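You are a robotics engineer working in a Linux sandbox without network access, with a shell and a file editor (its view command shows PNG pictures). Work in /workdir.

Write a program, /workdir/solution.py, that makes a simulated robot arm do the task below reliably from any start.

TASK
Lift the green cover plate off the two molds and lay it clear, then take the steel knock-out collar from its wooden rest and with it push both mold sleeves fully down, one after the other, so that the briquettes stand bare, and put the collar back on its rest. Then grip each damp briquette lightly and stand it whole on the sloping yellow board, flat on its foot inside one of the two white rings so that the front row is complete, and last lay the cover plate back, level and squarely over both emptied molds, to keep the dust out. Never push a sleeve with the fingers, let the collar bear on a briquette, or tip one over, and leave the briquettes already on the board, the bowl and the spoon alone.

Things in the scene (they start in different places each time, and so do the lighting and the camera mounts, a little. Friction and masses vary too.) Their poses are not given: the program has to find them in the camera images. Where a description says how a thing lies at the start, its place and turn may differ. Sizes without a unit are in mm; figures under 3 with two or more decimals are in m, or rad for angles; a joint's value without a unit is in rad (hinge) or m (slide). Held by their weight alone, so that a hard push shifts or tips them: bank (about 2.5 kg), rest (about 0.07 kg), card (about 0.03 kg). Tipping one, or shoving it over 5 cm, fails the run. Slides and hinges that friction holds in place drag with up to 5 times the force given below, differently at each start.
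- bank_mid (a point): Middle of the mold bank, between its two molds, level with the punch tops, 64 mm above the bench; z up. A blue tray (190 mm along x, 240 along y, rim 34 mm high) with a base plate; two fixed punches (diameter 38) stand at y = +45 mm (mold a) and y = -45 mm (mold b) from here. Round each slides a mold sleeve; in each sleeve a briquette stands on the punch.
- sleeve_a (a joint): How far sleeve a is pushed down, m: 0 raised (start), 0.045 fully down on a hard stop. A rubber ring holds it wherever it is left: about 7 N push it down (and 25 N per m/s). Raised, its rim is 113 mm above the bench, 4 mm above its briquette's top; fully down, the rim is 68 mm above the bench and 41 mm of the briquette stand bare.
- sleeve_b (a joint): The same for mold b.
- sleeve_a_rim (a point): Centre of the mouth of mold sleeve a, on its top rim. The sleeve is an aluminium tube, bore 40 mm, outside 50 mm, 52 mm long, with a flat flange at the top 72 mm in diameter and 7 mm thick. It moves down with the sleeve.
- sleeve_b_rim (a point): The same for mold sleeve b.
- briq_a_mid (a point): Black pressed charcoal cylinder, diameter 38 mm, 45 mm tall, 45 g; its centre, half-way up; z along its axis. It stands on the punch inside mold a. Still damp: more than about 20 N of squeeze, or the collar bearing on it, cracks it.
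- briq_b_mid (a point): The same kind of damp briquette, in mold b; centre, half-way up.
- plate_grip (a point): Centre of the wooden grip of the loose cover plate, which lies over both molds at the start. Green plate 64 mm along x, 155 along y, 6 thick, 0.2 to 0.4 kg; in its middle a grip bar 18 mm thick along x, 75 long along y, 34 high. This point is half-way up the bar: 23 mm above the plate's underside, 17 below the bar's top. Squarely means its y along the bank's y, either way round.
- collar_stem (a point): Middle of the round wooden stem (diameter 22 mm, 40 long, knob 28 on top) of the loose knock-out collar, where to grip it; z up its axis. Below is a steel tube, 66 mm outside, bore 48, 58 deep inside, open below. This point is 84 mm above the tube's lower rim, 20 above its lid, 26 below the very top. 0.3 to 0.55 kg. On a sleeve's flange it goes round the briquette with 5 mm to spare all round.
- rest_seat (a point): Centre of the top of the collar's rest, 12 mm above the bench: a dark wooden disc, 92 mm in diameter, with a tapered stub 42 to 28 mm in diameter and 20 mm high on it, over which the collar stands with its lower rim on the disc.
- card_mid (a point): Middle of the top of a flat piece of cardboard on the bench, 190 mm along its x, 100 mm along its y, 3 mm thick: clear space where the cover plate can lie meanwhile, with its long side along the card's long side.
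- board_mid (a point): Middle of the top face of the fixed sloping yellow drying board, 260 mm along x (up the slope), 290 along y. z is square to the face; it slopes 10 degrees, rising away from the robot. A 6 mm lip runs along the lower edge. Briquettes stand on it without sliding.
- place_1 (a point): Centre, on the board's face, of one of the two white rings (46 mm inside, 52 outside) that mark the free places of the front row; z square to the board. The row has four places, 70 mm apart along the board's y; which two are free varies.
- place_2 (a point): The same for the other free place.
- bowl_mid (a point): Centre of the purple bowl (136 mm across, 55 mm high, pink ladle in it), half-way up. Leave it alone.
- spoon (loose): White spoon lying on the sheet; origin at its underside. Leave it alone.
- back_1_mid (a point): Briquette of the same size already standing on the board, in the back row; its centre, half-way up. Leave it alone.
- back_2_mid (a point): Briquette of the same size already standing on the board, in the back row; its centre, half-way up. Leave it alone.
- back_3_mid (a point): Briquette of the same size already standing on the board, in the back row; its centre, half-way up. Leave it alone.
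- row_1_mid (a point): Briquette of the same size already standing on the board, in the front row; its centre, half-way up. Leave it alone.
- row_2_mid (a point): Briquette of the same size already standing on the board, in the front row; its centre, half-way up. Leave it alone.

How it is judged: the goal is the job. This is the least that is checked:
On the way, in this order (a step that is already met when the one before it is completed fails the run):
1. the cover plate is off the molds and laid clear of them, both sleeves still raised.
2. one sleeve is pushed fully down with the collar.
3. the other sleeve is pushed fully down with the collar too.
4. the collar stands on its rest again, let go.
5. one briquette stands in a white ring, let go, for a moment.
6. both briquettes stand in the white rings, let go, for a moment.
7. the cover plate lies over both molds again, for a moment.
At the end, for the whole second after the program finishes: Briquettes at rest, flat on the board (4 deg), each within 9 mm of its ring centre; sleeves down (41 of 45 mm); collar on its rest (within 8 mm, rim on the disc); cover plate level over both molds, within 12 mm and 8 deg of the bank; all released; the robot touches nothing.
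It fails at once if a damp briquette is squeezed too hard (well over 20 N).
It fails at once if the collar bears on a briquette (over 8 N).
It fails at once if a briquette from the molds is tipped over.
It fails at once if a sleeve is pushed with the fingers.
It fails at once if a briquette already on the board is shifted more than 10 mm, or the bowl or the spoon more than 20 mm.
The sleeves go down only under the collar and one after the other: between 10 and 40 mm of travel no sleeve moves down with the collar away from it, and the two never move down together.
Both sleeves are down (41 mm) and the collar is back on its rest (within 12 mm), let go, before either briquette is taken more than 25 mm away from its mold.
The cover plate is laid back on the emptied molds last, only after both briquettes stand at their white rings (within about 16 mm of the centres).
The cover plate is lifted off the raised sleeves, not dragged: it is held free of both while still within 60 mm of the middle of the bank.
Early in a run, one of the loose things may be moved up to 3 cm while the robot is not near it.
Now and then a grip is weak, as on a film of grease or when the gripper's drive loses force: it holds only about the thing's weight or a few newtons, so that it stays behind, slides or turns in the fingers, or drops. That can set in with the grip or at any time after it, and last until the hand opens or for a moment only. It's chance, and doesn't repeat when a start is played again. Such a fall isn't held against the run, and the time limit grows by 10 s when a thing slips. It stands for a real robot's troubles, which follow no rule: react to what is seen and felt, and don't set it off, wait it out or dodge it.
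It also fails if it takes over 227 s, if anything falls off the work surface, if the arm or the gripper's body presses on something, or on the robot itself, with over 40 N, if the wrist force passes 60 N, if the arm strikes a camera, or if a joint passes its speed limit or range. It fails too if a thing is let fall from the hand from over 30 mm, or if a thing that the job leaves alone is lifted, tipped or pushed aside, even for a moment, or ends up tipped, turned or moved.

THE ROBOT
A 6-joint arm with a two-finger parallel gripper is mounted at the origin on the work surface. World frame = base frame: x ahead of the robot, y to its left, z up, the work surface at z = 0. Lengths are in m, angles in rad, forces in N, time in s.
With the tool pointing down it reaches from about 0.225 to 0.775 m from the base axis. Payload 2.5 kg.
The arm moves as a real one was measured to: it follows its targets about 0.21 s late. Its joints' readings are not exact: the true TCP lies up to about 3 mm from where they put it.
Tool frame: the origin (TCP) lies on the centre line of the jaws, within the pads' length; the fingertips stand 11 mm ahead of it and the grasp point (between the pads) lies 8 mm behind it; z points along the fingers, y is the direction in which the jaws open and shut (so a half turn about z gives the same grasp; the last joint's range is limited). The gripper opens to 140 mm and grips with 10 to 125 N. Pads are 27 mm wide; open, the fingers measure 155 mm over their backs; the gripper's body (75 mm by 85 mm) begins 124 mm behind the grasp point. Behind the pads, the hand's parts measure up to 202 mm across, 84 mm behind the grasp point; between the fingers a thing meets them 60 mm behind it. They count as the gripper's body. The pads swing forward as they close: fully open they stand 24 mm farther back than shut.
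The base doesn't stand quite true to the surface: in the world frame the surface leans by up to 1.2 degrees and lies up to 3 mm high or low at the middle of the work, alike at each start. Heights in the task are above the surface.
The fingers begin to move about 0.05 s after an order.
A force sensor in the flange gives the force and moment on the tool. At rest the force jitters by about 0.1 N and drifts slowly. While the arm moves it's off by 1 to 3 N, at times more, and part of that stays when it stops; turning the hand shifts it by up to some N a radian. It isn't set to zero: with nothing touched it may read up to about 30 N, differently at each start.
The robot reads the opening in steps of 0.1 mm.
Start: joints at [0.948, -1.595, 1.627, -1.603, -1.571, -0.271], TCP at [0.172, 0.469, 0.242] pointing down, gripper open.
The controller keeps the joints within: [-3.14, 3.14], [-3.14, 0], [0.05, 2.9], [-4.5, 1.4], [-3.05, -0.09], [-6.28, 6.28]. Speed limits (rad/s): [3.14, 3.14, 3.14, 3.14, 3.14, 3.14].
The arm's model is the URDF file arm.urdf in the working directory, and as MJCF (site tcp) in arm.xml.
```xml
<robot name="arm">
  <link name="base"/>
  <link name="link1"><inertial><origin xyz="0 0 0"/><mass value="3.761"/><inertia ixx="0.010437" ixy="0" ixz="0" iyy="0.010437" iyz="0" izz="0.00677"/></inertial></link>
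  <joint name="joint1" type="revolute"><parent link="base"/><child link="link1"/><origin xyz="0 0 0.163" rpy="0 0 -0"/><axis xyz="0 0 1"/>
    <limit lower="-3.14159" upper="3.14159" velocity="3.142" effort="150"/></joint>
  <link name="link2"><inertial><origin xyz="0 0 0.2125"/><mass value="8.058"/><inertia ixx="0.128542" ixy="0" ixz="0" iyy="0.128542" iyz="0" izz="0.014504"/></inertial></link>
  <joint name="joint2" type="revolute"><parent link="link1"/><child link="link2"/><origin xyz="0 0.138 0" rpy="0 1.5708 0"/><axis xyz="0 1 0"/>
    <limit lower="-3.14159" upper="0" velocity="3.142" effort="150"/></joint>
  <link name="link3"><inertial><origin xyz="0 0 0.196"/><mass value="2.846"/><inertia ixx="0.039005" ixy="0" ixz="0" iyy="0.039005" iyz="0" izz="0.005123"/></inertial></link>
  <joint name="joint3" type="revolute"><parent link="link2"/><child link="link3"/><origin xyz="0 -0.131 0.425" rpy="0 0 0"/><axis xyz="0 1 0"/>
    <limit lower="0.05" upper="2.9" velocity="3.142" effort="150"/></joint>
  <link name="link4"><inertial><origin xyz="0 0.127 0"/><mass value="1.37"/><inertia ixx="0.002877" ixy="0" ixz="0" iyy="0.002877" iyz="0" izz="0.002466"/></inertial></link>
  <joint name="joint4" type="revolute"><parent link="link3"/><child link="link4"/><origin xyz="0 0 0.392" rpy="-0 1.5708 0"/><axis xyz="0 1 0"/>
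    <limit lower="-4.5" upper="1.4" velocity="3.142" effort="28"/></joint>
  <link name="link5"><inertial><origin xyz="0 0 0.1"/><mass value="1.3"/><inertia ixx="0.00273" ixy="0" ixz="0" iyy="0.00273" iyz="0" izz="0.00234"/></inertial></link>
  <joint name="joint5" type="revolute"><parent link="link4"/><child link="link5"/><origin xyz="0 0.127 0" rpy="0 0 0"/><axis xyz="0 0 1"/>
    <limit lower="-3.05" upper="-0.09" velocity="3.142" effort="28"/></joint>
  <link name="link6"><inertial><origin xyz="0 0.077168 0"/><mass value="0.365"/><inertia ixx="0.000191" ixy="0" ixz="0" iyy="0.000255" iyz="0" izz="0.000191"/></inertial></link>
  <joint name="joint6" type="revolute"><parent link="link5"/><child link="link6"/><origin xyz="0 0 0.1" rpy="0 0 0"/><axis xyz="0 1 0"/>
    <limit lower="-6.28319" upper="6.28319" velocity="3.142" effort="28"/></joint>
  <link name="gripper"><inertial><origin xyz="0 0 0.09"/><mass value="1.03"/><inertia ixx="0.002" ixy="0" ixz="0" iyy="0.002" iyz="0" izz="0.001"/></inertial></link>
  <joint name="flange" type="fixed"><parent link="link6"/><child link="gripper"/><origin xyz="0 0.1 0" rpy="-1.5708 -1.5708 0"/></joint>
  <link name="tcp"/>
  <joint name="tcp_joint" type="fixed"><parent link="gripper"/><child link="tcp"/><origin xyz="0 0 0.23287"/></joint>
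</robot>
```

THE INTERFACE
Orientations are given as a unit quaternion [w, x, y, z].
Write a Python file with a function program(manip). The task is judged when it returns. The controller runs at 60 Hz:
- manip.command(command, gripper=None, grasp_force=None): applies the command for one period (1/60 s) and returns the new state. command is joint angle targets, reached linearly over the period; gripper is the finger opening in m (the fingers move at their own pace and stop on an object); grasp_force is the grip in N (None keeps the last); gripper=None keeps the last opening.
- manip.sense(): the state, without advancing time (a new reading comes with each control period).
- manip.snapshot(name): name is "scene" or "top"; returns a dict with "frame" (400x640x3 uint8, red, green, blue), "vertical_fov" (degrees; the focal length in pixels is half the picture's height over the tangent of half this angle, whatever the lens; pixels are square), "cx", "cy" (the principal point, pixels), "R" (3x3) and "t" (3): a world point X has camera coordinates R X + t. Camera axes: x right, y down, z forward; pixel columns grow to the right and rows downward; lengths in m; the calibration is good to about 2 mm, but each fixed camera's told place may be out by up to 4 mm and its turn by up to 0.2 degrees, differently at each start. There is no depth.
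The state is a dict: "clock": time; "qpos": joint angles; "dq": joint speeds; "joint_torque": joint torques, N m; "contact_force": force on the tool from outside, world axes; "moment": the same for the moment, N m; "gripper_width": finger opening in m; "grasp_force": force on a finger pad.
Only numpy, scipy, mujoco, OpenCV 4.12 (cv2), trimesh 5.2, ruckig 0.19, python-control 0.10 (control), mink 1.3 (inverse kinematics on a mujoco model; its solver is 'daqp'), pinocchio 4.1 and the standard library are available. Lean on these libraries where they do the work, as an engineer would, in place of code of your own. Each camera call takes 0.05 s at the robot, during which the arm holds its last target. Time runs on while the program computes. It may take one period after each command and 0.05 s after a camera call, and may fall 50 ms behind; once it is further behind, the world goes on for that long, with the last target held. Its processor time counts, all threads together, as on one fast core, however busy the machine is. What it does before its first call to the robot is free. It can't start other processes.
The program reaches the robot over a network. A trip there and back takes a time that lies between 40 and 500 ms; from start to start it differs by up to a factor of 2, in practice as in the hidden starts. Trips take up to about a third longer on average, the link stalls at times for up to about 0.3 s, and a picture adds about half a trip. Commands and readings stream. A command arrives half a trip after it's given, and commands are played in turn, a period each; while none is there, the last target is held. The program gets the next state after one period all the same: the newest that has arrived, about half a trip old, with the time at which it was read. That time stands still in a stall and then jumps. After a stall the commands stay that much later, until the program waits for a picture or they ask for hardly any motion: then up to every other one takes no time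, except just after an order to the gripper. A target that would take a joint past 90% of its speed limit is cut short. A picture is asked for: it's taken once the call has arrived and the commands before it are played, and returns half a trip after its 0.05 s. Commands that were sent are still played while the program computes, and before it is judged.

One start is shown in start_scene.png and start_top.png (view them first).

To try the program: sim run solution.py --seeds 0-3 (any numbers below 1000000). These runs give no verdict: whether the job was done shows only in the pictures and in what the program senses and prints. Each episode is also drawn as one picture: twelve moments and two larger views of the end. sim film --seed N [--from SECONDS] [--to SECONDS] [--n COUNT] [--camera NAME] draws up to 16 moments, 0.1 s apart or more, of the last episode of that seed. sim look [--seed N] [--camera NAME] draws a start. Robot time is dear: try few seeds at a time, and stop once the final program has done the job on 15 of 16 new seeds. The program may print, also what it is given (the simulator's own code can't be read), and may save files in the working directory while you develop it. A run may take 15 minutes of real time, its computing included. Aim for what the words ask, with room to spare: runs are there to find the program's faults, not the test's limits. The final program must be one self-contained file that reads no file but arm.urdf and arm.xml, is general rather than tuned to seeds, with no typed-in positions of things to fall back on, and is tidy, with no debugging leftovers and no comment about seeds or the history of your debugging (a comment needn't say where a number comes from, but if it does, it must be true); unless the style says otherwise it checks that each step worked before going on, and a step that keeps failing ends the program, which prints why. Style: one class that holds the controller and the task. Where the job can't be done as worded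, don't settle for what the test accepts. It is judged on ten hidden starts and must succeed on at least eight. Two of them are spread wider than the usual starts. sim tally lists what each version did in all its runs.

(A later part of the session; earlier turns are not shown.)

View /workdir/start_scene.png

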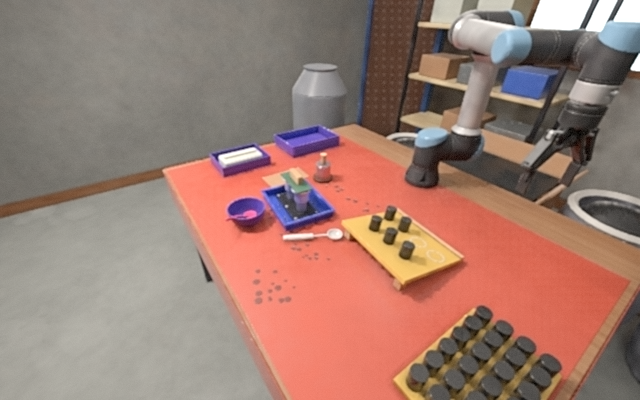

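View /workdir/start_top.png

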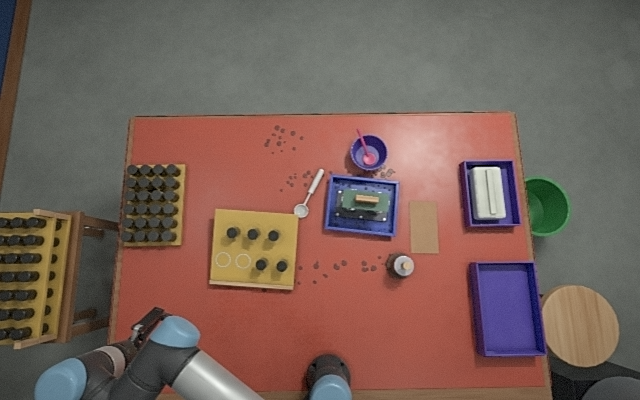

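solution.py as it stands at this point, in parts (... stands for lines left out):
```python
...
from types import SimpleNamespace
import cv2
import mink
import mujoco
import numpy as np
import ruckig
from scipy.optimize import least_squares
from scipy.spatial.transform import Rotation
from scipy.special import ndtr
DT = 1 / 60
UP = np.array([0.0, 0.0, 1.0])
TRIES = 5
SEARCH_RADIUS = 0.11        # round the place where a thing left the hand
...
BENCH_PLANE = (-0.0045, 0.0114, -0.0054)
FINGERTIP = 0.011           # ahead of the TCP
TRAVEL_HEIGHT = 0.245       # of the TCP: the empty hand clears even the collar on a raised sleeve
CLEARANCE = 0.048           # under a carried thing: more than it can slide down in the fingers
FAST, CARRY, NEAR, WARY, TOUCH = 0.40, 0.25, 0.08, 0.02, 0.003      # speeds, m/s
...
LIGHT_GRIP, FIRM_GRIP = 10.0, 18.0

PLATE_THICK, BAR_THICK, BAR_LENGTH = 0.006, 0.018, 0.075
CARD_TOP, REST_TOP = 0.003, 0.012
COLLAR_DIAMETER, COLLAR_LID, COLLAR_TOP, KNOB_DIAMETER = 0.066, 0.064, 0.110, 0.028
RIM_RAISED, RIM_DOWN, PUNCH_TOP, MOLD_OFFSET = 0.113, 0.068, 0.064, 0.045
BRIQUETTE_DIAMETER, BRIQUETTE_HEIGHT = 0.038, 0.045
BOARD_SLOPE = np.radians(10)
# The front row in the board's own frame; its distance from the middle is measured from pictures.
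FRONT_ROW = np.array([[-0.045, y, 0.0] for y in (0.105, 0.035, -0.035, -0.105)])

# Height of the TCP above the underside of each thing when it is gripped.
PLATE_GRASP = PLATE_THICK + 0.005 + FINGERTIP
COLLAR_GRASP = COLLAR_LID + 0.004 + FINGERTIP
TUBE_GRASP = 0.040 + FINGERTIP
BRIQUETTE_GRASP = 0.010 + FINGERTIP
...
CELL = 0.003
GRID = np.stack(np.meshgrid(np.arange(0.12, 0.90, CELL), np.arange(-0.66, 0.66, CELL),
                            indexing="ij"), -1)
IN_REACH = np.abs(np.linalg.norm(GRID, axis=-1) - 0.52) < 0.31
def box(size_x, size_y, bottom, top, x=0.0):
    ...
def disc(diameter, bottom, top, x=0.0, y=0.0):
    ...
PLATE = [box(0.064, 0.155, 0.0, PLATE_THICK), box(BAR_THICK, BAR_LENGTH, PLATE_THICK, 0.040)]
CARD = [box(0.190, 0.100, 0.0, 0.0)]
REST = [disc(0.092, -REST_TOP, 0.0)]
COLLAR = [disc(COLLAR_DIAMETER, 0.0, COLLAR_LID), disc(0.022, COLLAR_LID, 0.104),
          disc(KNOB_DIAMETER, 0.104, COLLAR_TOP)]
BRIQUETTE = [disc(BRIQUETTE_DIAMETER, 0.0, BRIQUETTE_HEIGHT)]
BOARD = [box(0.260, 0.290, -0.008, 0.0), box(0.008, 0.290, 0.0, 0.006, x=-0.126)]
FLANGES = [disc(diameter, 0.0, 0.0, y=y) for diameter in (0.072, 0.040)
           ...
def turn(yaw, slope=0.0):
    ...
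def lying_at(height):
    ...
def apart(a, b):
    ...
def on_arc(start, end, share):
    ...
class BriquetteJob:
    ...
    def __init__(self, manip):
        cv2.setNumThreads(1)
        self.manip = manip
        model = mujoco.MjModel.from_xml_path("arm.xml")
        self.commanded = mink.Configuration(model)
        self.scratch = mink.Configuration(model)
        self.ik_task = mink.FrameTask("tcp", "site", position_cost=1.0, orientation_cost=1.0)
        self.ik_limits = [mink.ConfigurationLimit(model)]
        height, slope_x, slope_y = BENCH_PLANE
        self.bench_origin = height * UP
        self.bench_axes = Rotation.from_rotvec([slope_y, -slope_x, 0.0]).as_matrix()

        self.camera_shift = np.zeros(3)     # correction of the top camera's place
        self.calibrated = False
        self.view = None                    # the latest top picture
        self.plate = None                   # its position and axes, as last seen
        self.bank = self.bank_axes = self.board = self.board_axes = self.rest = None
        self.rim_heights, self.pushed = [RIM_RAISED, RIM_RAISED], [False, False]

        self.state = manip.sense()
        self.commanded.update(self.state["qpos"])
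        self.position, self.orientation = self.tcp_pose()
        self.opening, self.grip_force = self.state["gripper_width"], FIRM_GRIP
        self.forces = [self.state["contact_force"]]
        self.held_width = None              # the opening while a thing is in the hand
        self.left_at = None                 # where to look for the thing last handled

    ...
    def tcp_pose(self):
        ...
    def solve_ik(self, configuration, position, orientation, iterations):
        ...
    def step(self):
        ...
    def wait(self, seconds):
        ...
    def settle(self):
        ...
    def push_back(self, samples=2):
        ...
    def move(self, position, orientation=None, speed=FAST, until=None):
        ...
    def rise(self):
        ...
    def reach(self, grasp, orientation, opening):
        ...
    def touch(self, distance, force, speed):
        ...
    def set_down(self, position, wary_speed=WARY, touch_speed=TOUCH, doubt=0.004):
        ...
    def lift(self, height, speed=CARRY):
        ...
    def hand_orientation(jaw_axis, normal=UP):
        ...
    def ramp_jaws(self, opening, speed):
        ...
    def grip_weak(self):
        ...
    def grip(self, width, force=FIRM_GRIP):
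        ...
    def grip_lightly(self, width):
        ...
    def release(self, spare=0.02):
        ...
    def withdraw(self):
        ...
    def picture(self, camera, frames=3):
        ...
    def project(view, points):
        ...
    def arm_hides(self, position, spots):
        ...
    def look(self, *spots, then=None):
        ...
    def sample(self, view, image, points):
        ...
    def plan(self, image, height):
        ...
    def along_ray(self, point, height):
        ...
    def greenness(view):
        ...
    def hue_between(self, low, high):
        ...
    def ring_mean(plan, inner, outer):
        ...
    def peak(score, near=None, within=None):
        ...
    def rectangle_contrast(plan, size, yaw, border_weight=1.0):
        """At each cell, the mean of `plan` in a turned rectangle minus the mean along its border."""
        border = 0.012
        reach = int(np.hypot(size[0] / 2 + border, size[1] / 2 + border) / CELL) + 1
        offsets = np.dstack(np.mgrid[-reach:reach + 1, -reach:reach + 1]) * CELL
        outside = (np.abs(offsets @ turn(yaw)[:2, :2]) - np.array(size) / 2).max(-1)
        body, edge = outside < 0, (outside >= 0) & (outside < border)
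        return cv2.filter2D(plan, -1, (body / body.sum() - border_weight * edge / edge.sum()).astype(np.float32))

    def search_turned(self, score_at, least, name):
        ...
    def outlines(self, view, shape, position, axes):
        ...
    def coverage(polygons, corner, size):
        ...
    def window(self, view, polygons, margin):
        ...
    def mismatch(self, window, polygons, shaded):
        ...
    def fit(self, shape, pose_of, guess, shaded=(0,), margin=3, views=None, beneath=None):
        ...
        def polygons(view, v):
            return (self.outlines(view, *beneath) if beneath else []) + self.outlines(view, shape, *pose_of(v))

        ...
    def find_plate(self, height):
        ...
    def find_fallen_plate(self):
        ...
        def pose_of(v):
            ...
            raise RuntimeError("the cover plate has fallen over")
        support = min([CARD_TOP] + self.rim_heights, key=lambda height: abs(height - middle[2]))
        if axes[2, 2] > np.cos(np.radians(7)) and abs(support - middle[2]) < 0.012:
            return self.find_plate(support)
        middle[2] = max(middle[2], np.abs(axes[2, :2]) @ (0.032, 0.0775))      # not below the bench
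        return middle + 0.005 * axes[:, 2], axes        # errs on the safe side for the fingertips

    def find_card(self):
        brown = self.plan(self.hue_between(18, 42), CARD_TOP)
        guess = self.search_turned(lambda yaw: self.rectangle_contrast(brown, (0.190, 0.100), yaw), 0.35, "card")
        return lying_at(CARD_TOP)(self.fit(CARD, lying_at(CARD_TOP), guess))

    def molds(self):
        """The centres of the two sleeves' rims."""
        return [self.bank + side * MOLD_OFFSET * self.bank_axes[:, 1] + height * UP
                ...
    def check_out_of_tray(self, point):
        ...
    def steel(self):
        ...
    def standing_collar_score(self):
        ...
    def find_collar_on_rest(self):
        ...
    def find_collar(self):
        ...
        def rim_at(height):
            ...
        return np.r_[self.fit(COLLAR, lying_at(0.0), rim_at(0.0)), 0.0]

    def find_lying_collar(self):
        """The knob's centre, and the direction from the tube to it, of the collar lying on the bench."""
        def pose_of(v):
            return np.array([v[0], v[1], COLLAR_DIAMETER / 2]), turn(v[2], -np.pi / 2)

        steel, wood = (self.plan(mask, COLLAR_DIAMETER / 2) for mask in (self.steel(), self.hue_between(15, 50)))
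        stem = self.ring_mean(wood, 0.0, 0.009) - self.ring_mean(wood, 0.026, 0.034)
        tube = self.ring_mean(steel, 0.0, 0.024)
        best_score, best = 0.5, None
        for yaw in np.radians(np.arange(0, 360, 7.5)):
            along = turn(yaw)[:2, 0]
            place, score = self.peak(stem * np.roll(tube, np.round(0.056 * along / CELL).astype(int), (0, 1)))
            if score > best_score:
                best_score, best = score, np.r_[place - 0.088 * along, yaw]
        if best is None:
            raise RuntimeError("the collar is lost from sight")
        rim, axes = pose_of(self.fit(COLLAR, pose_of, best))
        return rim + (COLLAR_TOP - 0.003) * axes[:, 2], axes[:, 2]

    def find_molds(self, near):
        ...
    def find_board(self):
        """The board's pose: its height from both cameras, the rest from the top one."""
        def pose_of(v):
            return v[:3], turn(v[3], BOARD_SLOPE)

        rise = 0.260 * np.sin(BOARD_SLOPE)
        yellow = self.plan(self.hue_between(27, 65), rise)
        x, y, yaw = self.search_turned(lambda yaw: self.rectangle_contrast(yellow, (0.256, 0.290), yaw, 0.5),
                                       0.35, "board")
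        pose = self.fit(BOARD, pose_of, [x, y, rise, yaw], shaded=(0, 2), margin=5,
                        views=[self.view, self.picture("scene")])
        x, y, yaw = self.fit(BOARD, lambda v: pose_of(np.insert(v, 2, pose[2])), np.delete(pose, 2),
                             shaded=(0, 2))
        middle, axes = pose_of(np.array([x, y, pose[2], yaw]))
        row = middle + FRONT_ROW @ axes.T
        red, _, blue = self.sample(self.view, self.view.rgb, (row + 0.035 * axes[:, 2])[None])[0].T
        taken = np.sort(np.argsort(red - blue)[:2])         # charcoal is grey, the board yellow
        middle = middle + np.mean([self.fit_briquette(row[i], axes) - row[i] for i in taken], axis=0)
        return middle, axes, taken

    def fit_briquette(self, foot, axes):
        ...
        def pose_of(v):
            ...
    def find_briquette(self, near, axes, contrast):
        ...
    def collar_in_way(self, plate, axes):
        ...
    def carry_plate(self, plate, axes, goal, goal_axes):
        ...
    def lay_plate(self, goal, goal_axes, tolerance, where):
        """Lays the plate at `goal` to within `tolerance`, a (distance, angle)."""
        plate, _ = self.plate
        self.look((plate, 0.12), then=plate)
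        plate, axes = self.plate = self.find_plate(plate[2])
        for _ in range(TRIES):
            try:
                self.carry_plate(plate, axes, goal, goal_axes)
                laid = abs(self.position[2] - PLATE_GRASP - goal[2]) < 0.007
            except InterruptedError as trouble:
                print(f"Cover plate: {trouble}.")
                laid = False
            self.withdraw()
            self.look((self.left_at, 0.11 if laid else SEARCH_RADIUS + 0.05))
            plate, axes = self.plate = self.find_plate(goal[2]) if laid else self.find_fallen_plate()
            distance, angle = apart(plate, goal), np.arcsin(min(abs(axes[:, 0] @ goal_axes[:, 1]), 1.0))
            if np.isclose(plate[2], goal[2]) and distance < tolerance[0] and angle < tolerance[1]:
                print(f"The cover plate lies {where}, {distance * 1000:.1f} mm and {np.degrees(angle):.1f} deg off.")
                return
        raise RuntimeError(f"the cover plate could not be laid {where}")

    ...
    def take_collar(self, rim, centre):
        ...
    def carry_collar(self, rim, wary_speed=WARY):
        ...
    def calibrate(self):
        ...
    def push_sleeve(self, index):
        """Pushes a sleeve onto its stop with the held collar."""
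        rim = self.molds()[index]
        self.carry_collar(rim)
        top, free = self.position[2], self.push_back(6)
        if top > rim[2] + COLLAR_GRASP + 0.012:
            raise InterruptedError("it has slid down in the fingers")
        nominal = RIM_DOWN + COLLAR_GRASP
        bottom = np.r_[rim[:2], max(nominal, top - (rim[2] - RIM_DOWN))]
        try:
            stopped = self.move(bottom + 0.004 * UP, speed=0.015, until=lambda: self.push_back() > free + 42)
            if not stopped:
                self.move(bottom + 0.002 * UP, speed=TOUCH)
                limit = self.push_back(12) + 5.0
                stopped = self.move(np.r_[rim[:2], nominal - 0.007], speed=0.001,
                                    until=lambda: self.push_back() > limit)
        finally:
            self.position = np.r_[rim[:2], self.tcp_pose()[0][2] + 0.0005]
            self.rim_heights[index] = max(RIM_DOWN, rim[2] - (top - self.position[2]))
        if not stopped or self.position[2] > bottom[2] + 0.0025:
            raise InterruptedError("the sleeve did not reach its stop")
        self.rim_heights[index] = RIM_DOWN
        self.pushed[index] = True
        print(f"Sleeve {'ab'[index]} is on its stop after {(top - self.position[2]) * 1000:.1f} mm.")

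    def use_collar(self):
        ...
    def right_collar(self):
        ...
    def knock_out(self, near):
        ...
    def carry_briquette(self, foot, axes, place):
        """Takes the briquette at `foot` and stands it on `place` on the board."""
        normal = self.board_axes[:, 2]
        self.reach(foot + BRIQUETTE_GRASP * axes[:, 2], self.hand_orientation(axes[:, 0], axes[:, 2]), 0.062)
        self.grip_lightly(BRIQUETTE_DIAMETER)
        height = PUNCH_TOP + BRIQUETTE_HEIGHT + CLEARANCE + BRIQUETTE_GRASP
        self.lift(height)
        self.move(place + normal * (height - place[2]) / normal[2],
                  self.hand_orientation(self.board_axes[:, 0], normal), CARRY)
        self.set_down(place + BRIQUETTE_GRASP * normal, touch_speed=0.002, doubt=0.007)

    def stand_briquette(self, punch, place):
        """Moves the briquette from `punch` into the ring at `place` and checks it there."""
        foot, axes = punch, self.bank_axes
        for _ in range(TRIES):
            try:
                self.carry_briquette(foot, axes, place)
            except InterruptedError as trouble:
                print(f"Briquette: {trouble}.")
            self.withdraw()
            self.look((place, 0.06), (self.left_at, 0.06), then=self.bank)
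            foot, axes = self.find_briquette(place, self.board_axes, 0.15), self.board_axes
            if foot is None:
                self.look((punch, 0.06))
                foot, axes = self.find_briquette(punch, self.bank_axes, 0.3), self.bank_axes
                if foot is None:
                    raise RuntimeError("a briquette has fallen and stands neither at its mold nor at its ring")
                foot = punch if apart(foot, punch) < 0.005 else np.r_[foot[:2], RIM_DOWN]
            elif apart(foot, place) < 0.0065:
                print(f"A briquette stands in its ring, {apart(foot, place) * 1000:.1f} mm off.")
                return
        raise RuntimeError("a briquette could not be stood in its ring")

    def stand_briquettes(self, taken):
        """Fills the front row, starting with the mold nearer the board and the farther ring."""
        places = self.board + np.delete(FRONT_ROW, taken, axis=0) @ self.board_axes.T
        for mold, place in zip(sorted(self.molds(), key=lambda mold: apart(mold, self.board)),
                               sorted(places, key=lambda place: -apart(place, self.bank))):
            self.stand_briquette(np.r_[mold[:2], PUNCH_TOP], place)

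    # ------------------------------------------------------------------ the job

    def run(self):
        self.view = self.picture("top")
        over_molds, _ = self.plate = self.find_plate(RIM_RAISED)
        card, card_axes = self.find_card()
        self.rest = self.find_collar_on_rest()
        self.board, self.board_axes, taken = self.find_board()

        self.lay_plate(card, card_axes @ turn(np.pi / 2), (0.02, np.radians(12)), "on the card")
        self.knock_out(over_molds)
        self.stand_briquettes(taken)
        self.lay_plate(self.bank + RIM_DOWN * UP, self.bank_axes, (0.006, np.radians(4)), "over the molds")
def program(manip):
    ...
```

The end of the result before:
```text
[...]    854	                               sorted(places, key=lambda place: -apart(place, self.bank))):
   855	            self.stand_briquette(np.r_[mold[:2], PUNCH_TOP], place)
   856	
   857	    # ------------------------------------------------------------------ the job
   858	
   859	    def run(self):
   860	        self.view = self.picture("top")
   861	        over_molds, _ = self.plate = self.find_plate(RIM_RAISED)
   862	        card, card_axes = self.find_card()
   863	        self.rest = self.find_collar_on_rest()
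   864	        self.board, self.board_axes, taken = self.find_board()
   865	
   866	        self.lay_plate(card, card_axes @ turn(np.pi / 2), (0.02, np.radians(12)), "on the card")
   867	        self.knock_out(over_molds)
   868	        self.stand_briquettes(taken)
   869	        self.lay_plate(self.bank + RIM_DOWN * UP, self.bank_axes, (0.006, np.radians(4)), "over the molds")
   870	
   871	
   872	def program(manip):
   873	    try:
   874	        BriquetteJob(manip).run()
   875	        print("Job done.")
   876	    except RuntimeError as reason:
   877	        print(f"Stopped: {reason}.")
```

```bash
cd /workdir && cp solution.py dev/before_tidy.py && python3 - <<'E'
s=open('solution.py').read()
def rep(a,b):
    global s
    assert s.count(a)==1,a
    s=s.replace(a,b)
rep("""        return cv2.filter2D(plan, -1, (body / body.sum() - border_weight * edge / edge.sum()).astype(np.float32))
""","""        kernel = body / body.sum() - border_weight * edge / edge.sum()
        return cv2.filter2D(plan, -1, kernel.astype(np.float32))
""")
rep("""            return (self.outlines(view, *beneath) if beneath else []) + self.outlines(view, shape, *pose_of(v))
""","""            ground = self.outlines(view, *beneath) if beneath else []
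            return ground + self.outlines(view, shape, *pose_of(v))
""")
rep("""    def find_card(self):
""","""    def find_card(self):
        \"\"\"The pose of the middle of the card's top.\"\"\"
""")
rep("""        guess = self.search_turned(lambda yaw: self.rectangle_contrast(brown, (0.190, 0.100), yaw), 0.35, "card")
""","""        guess = self.search_turned(lambda yaw: self.rectangle_contrast(brown, (0.190, 0.100), yaw),
                                   0.35, "card")
""")
rep("""        steel, wood = (self.plan(mask, COLLAR_DIAMETER / 2) for mask in (self.steel(), self.hue_between(15, 50)))
""","""        steel = self.plan(self.steel(), COLLAR_DIAMETER / 2)
        wood = self.plan(self.hue_between(15, 50), COLLAR_DIAMETER / 2)
""")
rep("""            place, score = self.peak(stem * np.roll(tube, np.round(0.056 * along / CELL).astype(int), (0, 1)))
""","""            tube_behind = np.roll(tube, np.round(0.056 * along / CELL).astype(int), (0, 1))
            place, score = self.peak(stem * tube_behind)
""")
rep("""        x, y, yaw = self.search_turned(lambda yaw: self.rectangle_contrast(yellow, (0.256, 0.290), yaw, 0.5),
                                       0.35, "board")
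""","""        x, y, yaw = self.search_turned(
            lambda yaw: self.rectangle_contrast(yellow, (0.256, 0.290), yaw, 0.5), 0.35, "board")
""")
rep("""                print(f"The cover plate lies {where}, {distance * 1000:.1f} mm and {np.degrees(angle):.1f} deg off.")
""","""                print(f"The cover plate lies {where}, "
                      f"{distance * 1000:.1f} mm and {np.degrees(angle):.1f} deg off.")
""")
rep("""            stopped = self.move(bottom + 0.004 * UP, speed=0.015, until=lambda: self.push_back() > free + 42)
""","""            stopped = self.move(bottom + 0.004 * UP, speed=0.015,
                                until=lambda: self.push_back() > free + 42)
""")
rep("""        self.reach(foot + BRIQUETTE_GRASP * axes[:, 2], self.hand_orientation(axes[:, 0], axes[:, 2]), 0.062)
""","""        self.reach(foot + BRIQUETTE_GRASP * axes[:, 2], self.hand_orientation(axes[:, 0], axes[:, 2]),
                   0.062)
""")
rep("""a briquette has fallen and stands neither at its mold nor at its ring""","""a briquette has fallen and stands neither at mold nor ring""")
open('solution.py','w').write(s)
E
awk 'length>108{print FNR": "length}' solution.py; python3 -c "import solution; print('ok')"; md5sum solution.py; sim run solution.py --seeds 100-107 2>&1 | tee dev/acc1.txt
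```

```text
ok
7fa535b30a73557b26727ab76bd6190f  solution.py
seed 100: ran (183.78 s, 1.7 s of it while the program computed)
  peaks (forces smoothed over 0.04 s; joint_speed as a share of its limit): {'wrist_N': 13.09, 'joint_speed': 0.61}
  printed:
    The cover plate lies on the card, 11.2 mm and 0.1 deg off.
    Collar: it slid out of the fingers.
    Sleeve a is on its stop after 44.9 mm.
    Sleeve b is on its stop after 44.9 mm.
    The collar is on its rest, 0.9 mm off.
    A briquette stands in its ring, 2.1 mm off.
    Briquette: the jaws did not take hold.
    A briquette stands in its ring, 2.5 mm off.
    The cover plate lies over the molds, 3.0 mm and 0.6 deg off.
    Job done.
seed 101: ran (153.7 s, 1.73 s of it while the program computed)
  peaks (forces smoothed over 0.04 s; joint_speed as a share of its limit): {'wrist_N': 12.04, 'joint_speed': 0.66}
  printed:
    The cover plate lies on the card, 4.5 mm and 0.2 deg off.
    Sleeve a is on its stop after 44.6 mm.
    Sleeve b is on its stop after 44.9 mm.
    The collar is on its rest, 2.3 mm off.
    A briquette stands in its ring, 1.5 mm off.
    A briquette stands in its ring, 2.2 mm off.
    The cover plate lies over the molds, 1.7 mm and 0.2 deg off.
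    Job done.
seed 102: ran (162.8 s, 1.71 s of it while the program computed)
  peaks (forces smoothed over 0.04 s; joint_speed as a share of its limit): {'wrist_N': 13.19, 'joint_speed': 0.67}
  printed:
    The cover plate lies on the card, 3.3 mm and 0.6 deg off.
    Sleeve a is on its stop after 44.9 mm.
    Sleeve b is on its stop after 44.9 mm.
    The collar is on its rest, 1.6 mm off.
    A briquette stands in its ring, 2.6 mm off.
    A briquette stands in its ring, 2.9 mm off.
    The cover plate lies over the molds, 1.0 mm and 0.0 deg off.
    Job done.
seed 103: ran (165.15 s, 1.77 s of it while the program computed)
  peaks (forces smoothed over 0.04 s; joint_speed as a share of its limit): {'wrist_N': 13.34, 'joint_speed': 0.61}
  printed:
    The cover plate lies on the card, 8.0 mm and 0.2 deg off.
    Sleeve a is on its stop after 44.9 mm.
    Sleeve b is on its stop after 45.0 mm.
    The collar is on its rest, 2.3 mm off.
    A briquette stands in its ring, 4.6 mm off.
    A briquette stands in its ring, 4.4 mm off.
    The cover plate lies over the molds, 1.4 mm and 0.6 deg off.
    Job done.
seed 104: ran (153.39 s, 1.8 s of it while the program computed)
  peaks (forces smoothed over 0.04 s; joint_speed as a share of its limit): {'wrist_N': 13.49, 'joint_speed': 0.64}
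  printed:
    The cover plate lies on the card, 5.6 mm and 0.0 deg off.
    Sleeve a is on its stop after 44.9 mm.
    Sleeve b is on its stop after 44.9 mm.
    The collar is on its rest, 1.7 mm off.
    A briquette stands in its ring, 1.1 mm off.
    A briquette stands in its ring, 0.5 mm off.
    The cover plate lies over the molds, 0.2 mm and 0.3 deg off.
    Job done.
seed 105: ran (169.38 s, 1.62 s of it while the program computed)
  peaks (forces smoothed over 0.04 s; joint_speed as a share of its limit): {'wrist_N': 12.7, 'joint_speed': 0.7}
  printed:
    The cover plate lies on the card, 11.1 mm and 0.1 deg off.
    Sleeve a is on its stop after 44.9 mm.
    Sleeve b is on its stop after 45.0 mm.
    The collar is on its rest, 1.8 mm off.
    A briquette stands in its ring, 4.9 mm off.
    A briquette stands in its ring, 4.6 mm off.
    The cover plate lies over the molds, 1.7 mm and 0.3 deg off.
    Job done.
seed 106: ran (169.42 s, 1.69 s of it while the program computed)
  peaks (forces smoothed over 0.04 s; joint_speed as a share of its limit): {'wrist_N': 14.56, 'joint_speed': 0.63}
  printed:
    Cover plate: it slid out of the fingers.
    The cover plate lies on the card, 6.9 mm and 0.1 deg off.
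    Sleeve a is on its stop after 44.8 mm.
    Sleeve b is on its stop after 44.9 mm.
    The collar is on its rest, 2.0 mm off.
    A briquette stands in its ring, 1.6 mm off.
    A briquette stands in its ring, 3.8 mm off.
    The cover plate lies over the molds, 1.4 mm and 0.0 deg off.
    Job done.
seed 107: ran (148.93 s, 1.81 s of it while the program computed)
  peaks (forces smoothed over 0.04 s; joint_speed as a share of its limit): {'wrist_N': 11.89, 'joint_speed': 0.7}
  printed:
    The cover plate lies on the card, 10.4 mm and 0.3 deg off.
    Sleeve a is on its stop after 44.8 mm.
    Sleeve b is on its stop after 44.8 mm.
    The collar is on its rest, 2.1 mm off.
    A briquette stands in its ring, 2.1 mm off.
    A briquette stands in its ring, 1.9 mm off.
    The cover plate lies over the molds, 0.9 mm and 0.7 deg off.
    Job done.
seed 100 drawn, picture: /workdir/pics/film_57_100.png
seed 101 drawn, picture: /workdir/pics/film_57_101.png
seed 102 drawn, picture: /workdir/pics/film_57_102.png
seed 103 drawn, picture: /workdir/pics/film_57_103.png
seed 104 drawn, picture: /workdir/pics/film_57_104.png
seed 105 drawn, picture: /workdir/pics/film_57_105.png
seed 106 drawn, picture: /workdir/pics/film_57_106.png
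seed 107 drawn, picture: /workdir/pics/film_57_107.png
8 run
```

View /workdir/pics/film_57_105.png

View /workdir/pics/film_57_103.png

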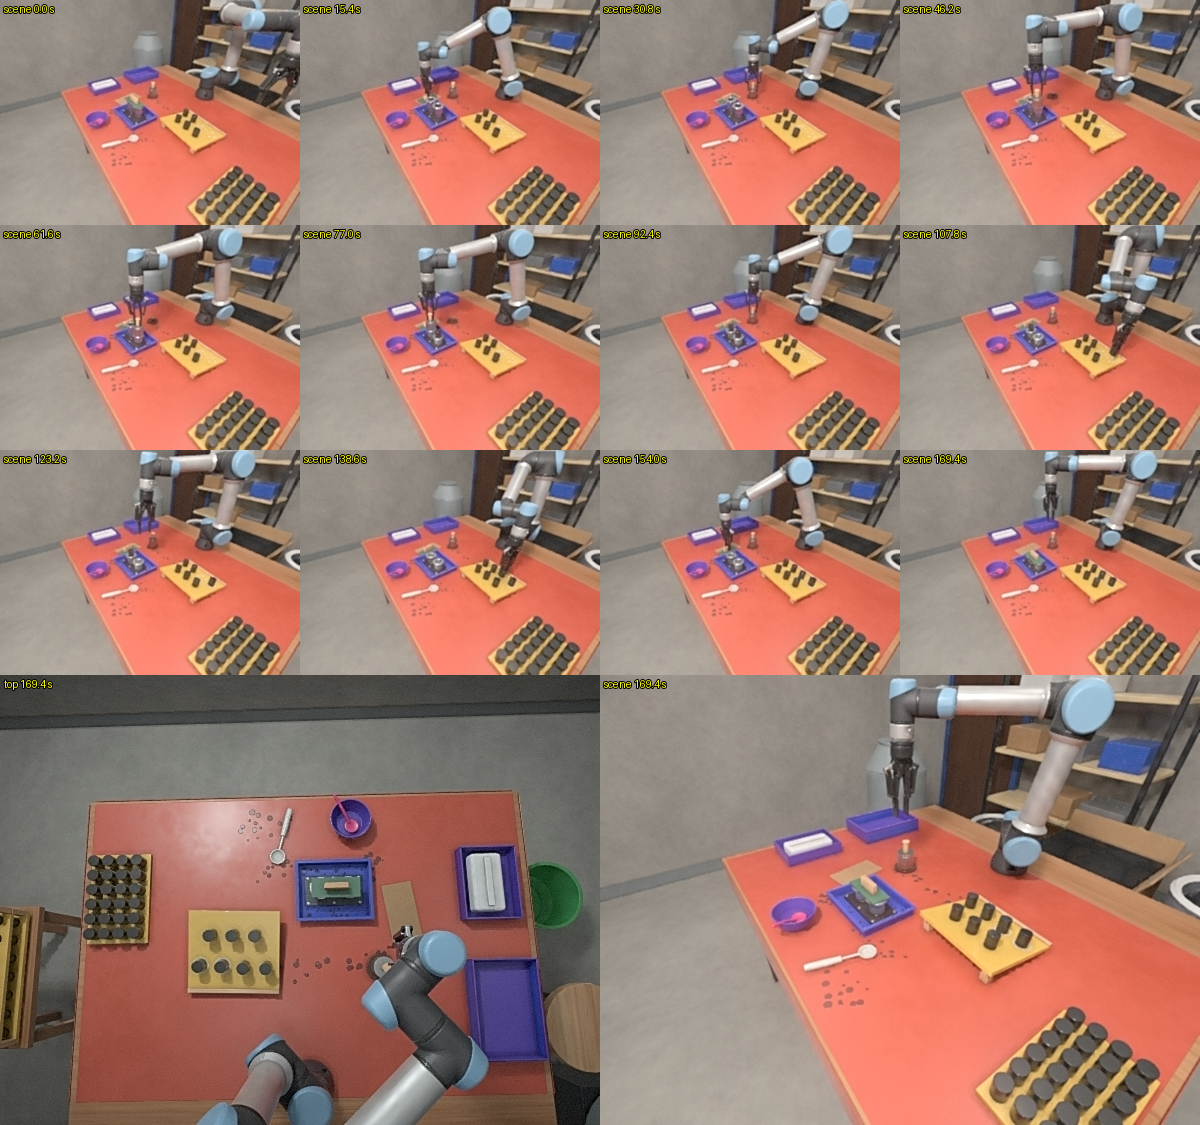

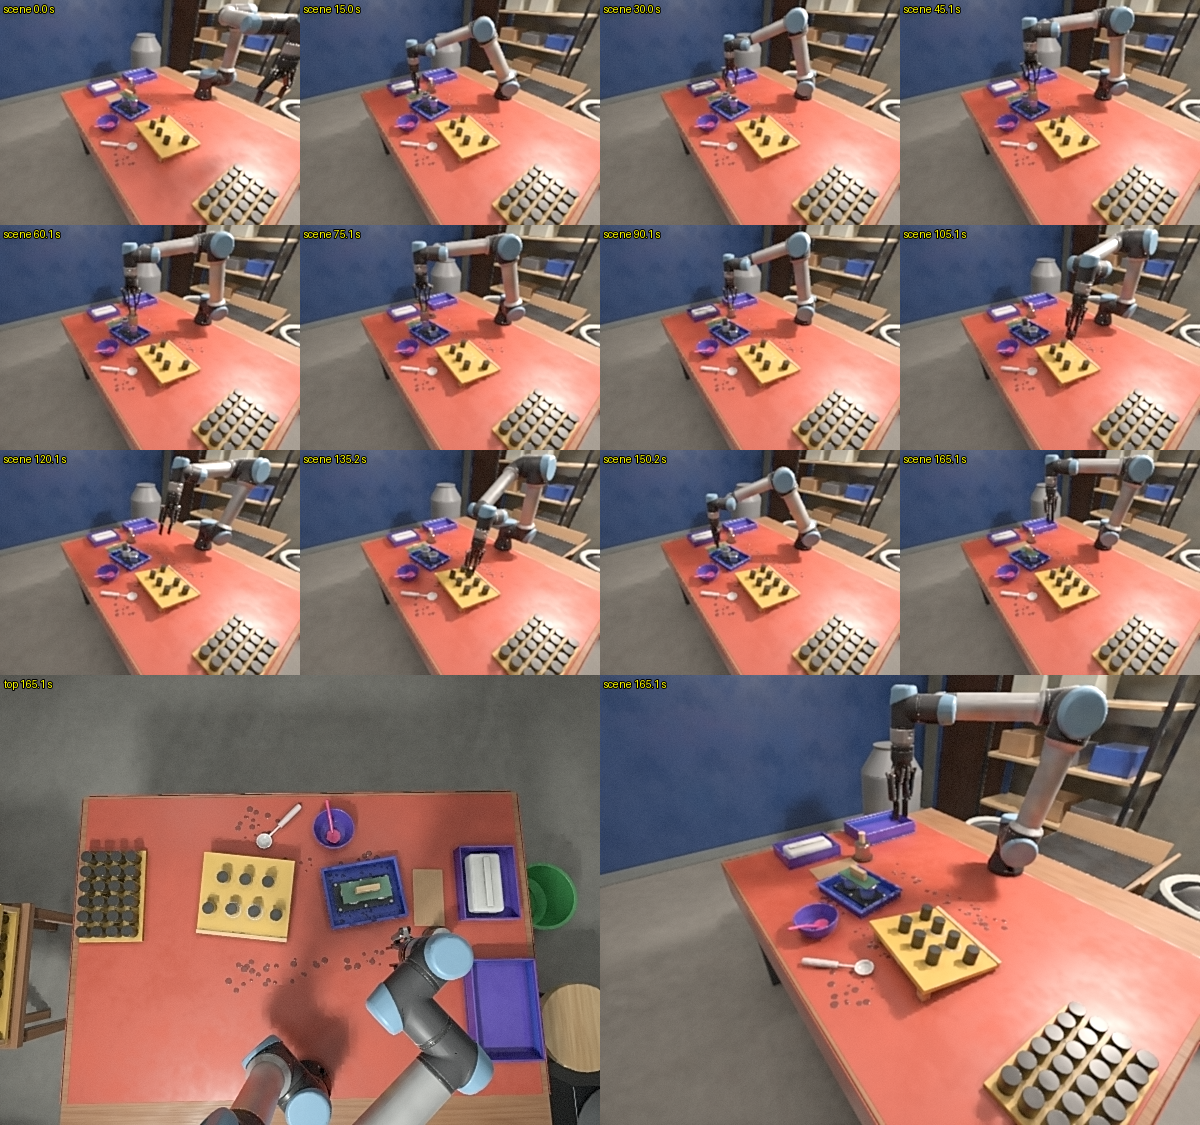

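```bash
cd /workdir && python3 - <<'E'
s=open('solution.py').read()
def rep(a,b):
    global s
    assert s.count(a)==1,a
    s=s.replace(a,b)
rep("""BOARD_SLOPE = np.radians(10)
""","""RING_INSIDE, RING_OUTSIDE = 0.046, 0.052
BOARD_SLOPE = np.radians(10)
""")
rep("""        self.calibrated = False
""","""        self.calibrated = False
        self.board_aim = np.zeros(3)        # takes a point seen on the board to the arm's target for it
""")
rep("""        height = PUNCH_TOP + BRIQUETTE_HEIGHT + CLEARANCE + BRIQUETTE_GRASP
        self.lift(height)
""","""        height = PUNCH_TOP + BRIQUETTE_HEIGHT + CLEARANCE + BRIQUETTE_GRASP
        if apart(foot, place) < RING_OUTSIDE / 2:
            height = self.position[2] + 0.012
        self.lift(height)
""")
a=s.index("    def stand_briquette(self, punch, place):")
b=s.index("    def stand_briquettes(self, taken):")
s=s[:a]+'''    def stand_briquette(self, punch, place):
        """Moves the briquette from `punch` into the ring at `place` and checks it there.
 
        The miss that is seen corrects the aim.  One that stands on the ring's line is reseated once."""
        foot, axes, ring = punch, self.bank_axes, RING_INSIDE
        for _ in range(TRIES):
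            try:
                self.carry_briquette(foot, axes, place + self.board_aim)
                carried = True
            except InterruptedError as trouble:
                print(f"Briquette: {trouble}.")
                carried = False
            self.withdraw()
            self.look((place, 0.06), (self.left_at, 0.06), then=self.bank)
            foot = self.find_briquette(place, self.board_axes, 0.15)
            if foot is None:
                foot, axes = self.find_briquette_at_mold(punch), self.bank_axes
                continue
            miss = apart(foot, place)
            if carried and miss < 0.008:
                self.board_aim = self.board_aim + place - foot
            if miss < (ring - BRIQUETTE_DIAMETER) / 2:
                print(f"A briquette stands in its ring, {miss * 1000:.1f} mm off.")
                return
            print(f"Briquette: it stands {miss * 1000:.1f} mm off and is reseated.")
            foot, axes, ring = foot + self.board_aim, self.board_axes, RING_OUTSIDE
        raise RuntimeError("a briquette could not be stood in its ring")

    def find_briquette_at_mold(self, punch):
        """The foot of a briquette that stayed behind, on its punch or on the sleeve's flange."""
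        self.look((punch, 0.06))
        foot = self.find_briquette(punch, self.bank_axes, 0.3)
        if foot is None:
            raise RuntimeError("a briquette has fallen and stands neither at its mold nor at its ring")
        return punch if apart(foot, punch) < 0.005 else np.r_[foot[:2], RIM_DOWN]

'''.replace("there.\n \n","there.\n\n")+s[b:]
open('solution.py','w').write(s)
E
awk 'length>108{print FNR": "length}' solution.py; grep -n ' $' solution.py; python3 -c "import solution; print('ok')"; sim run solution.py --seeds 103,105 2>&1 | tee dev/acc1b.txt
```

```text
ok
seed 103: ran (180.52 s, 1.39 s of it while the program computed)
  peaks (forces smoothed over 0.04 s; joint_speed as a share of its limit): {'wrist_N': 13.24, 'joint_speed': 0.61}
  printed:
    The cover plate lies on the card, 8.0 mm and 0.2 deg off.
    Sleeve a is on its stop after 44.9 mm.
    Sleeve b is on its stop after 44.9 mm.
    The collar is on its rest, 2.2 mm off.
    Briquette: it stands 4.6 mm off and is reseated.
    A briquette stands in its ring, 0.6 mm off.
    A briquette stands in its ring, 0.6 mm off.
    The cover plate lies over the molds, 1.6 mm and 0.6 deg off.
    Job done.
seed 105: ran (185.39 s, 1.57 s of it while the program computed)
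  peaks (forces smoothed over 0.04 s; joint_speed as a share of its limit): {'wrist_N': 12.42, 'joint_speed': 0.7}
  printed:
    The cover plate lies on the card, 11.1 mm and 0.1 deg off.
    Sleeve a is on its stop after 45.0 mm.
    Sleeve b is on its stop after 44.9 mm.
    The collar is on its rest, 2.0 mm off.
    Briquette: it stands 5.0 mm off and is reseated.
    A briquette stands in its ring, 0.3 mm off.
    A briquette stands in its ring, 0.8 mm off.
    The cover plate lies over the molds, 1.5 mm and 0.3 deg off.
    Job done.
seed 103 drawn, picture: /workdir/pics/film_59_103.png
seed 105 drawn, picture: /workdir/pics/film_59_105.png
2 run
```

View /workdir/pics/film_59_105.png

```bash
cd /workdir && python3 -c "
import cv2,numpy as np
r=[]
for s,(x,y) in ((103,(190,845)),(105,(180,900))):
    r.append(np.hstack([cv2.resize(cv2.imread(f'pics/film_{k}_{s}.png')[y:y+100,x:x+110],None,fx=5,fy=5,interpolation=cv2.INTER_CUBIC) for k in (57,59)]))
cv2.imwrite('/tmp/c.png',np.vstack(r))"
```

View /tmp/c.png

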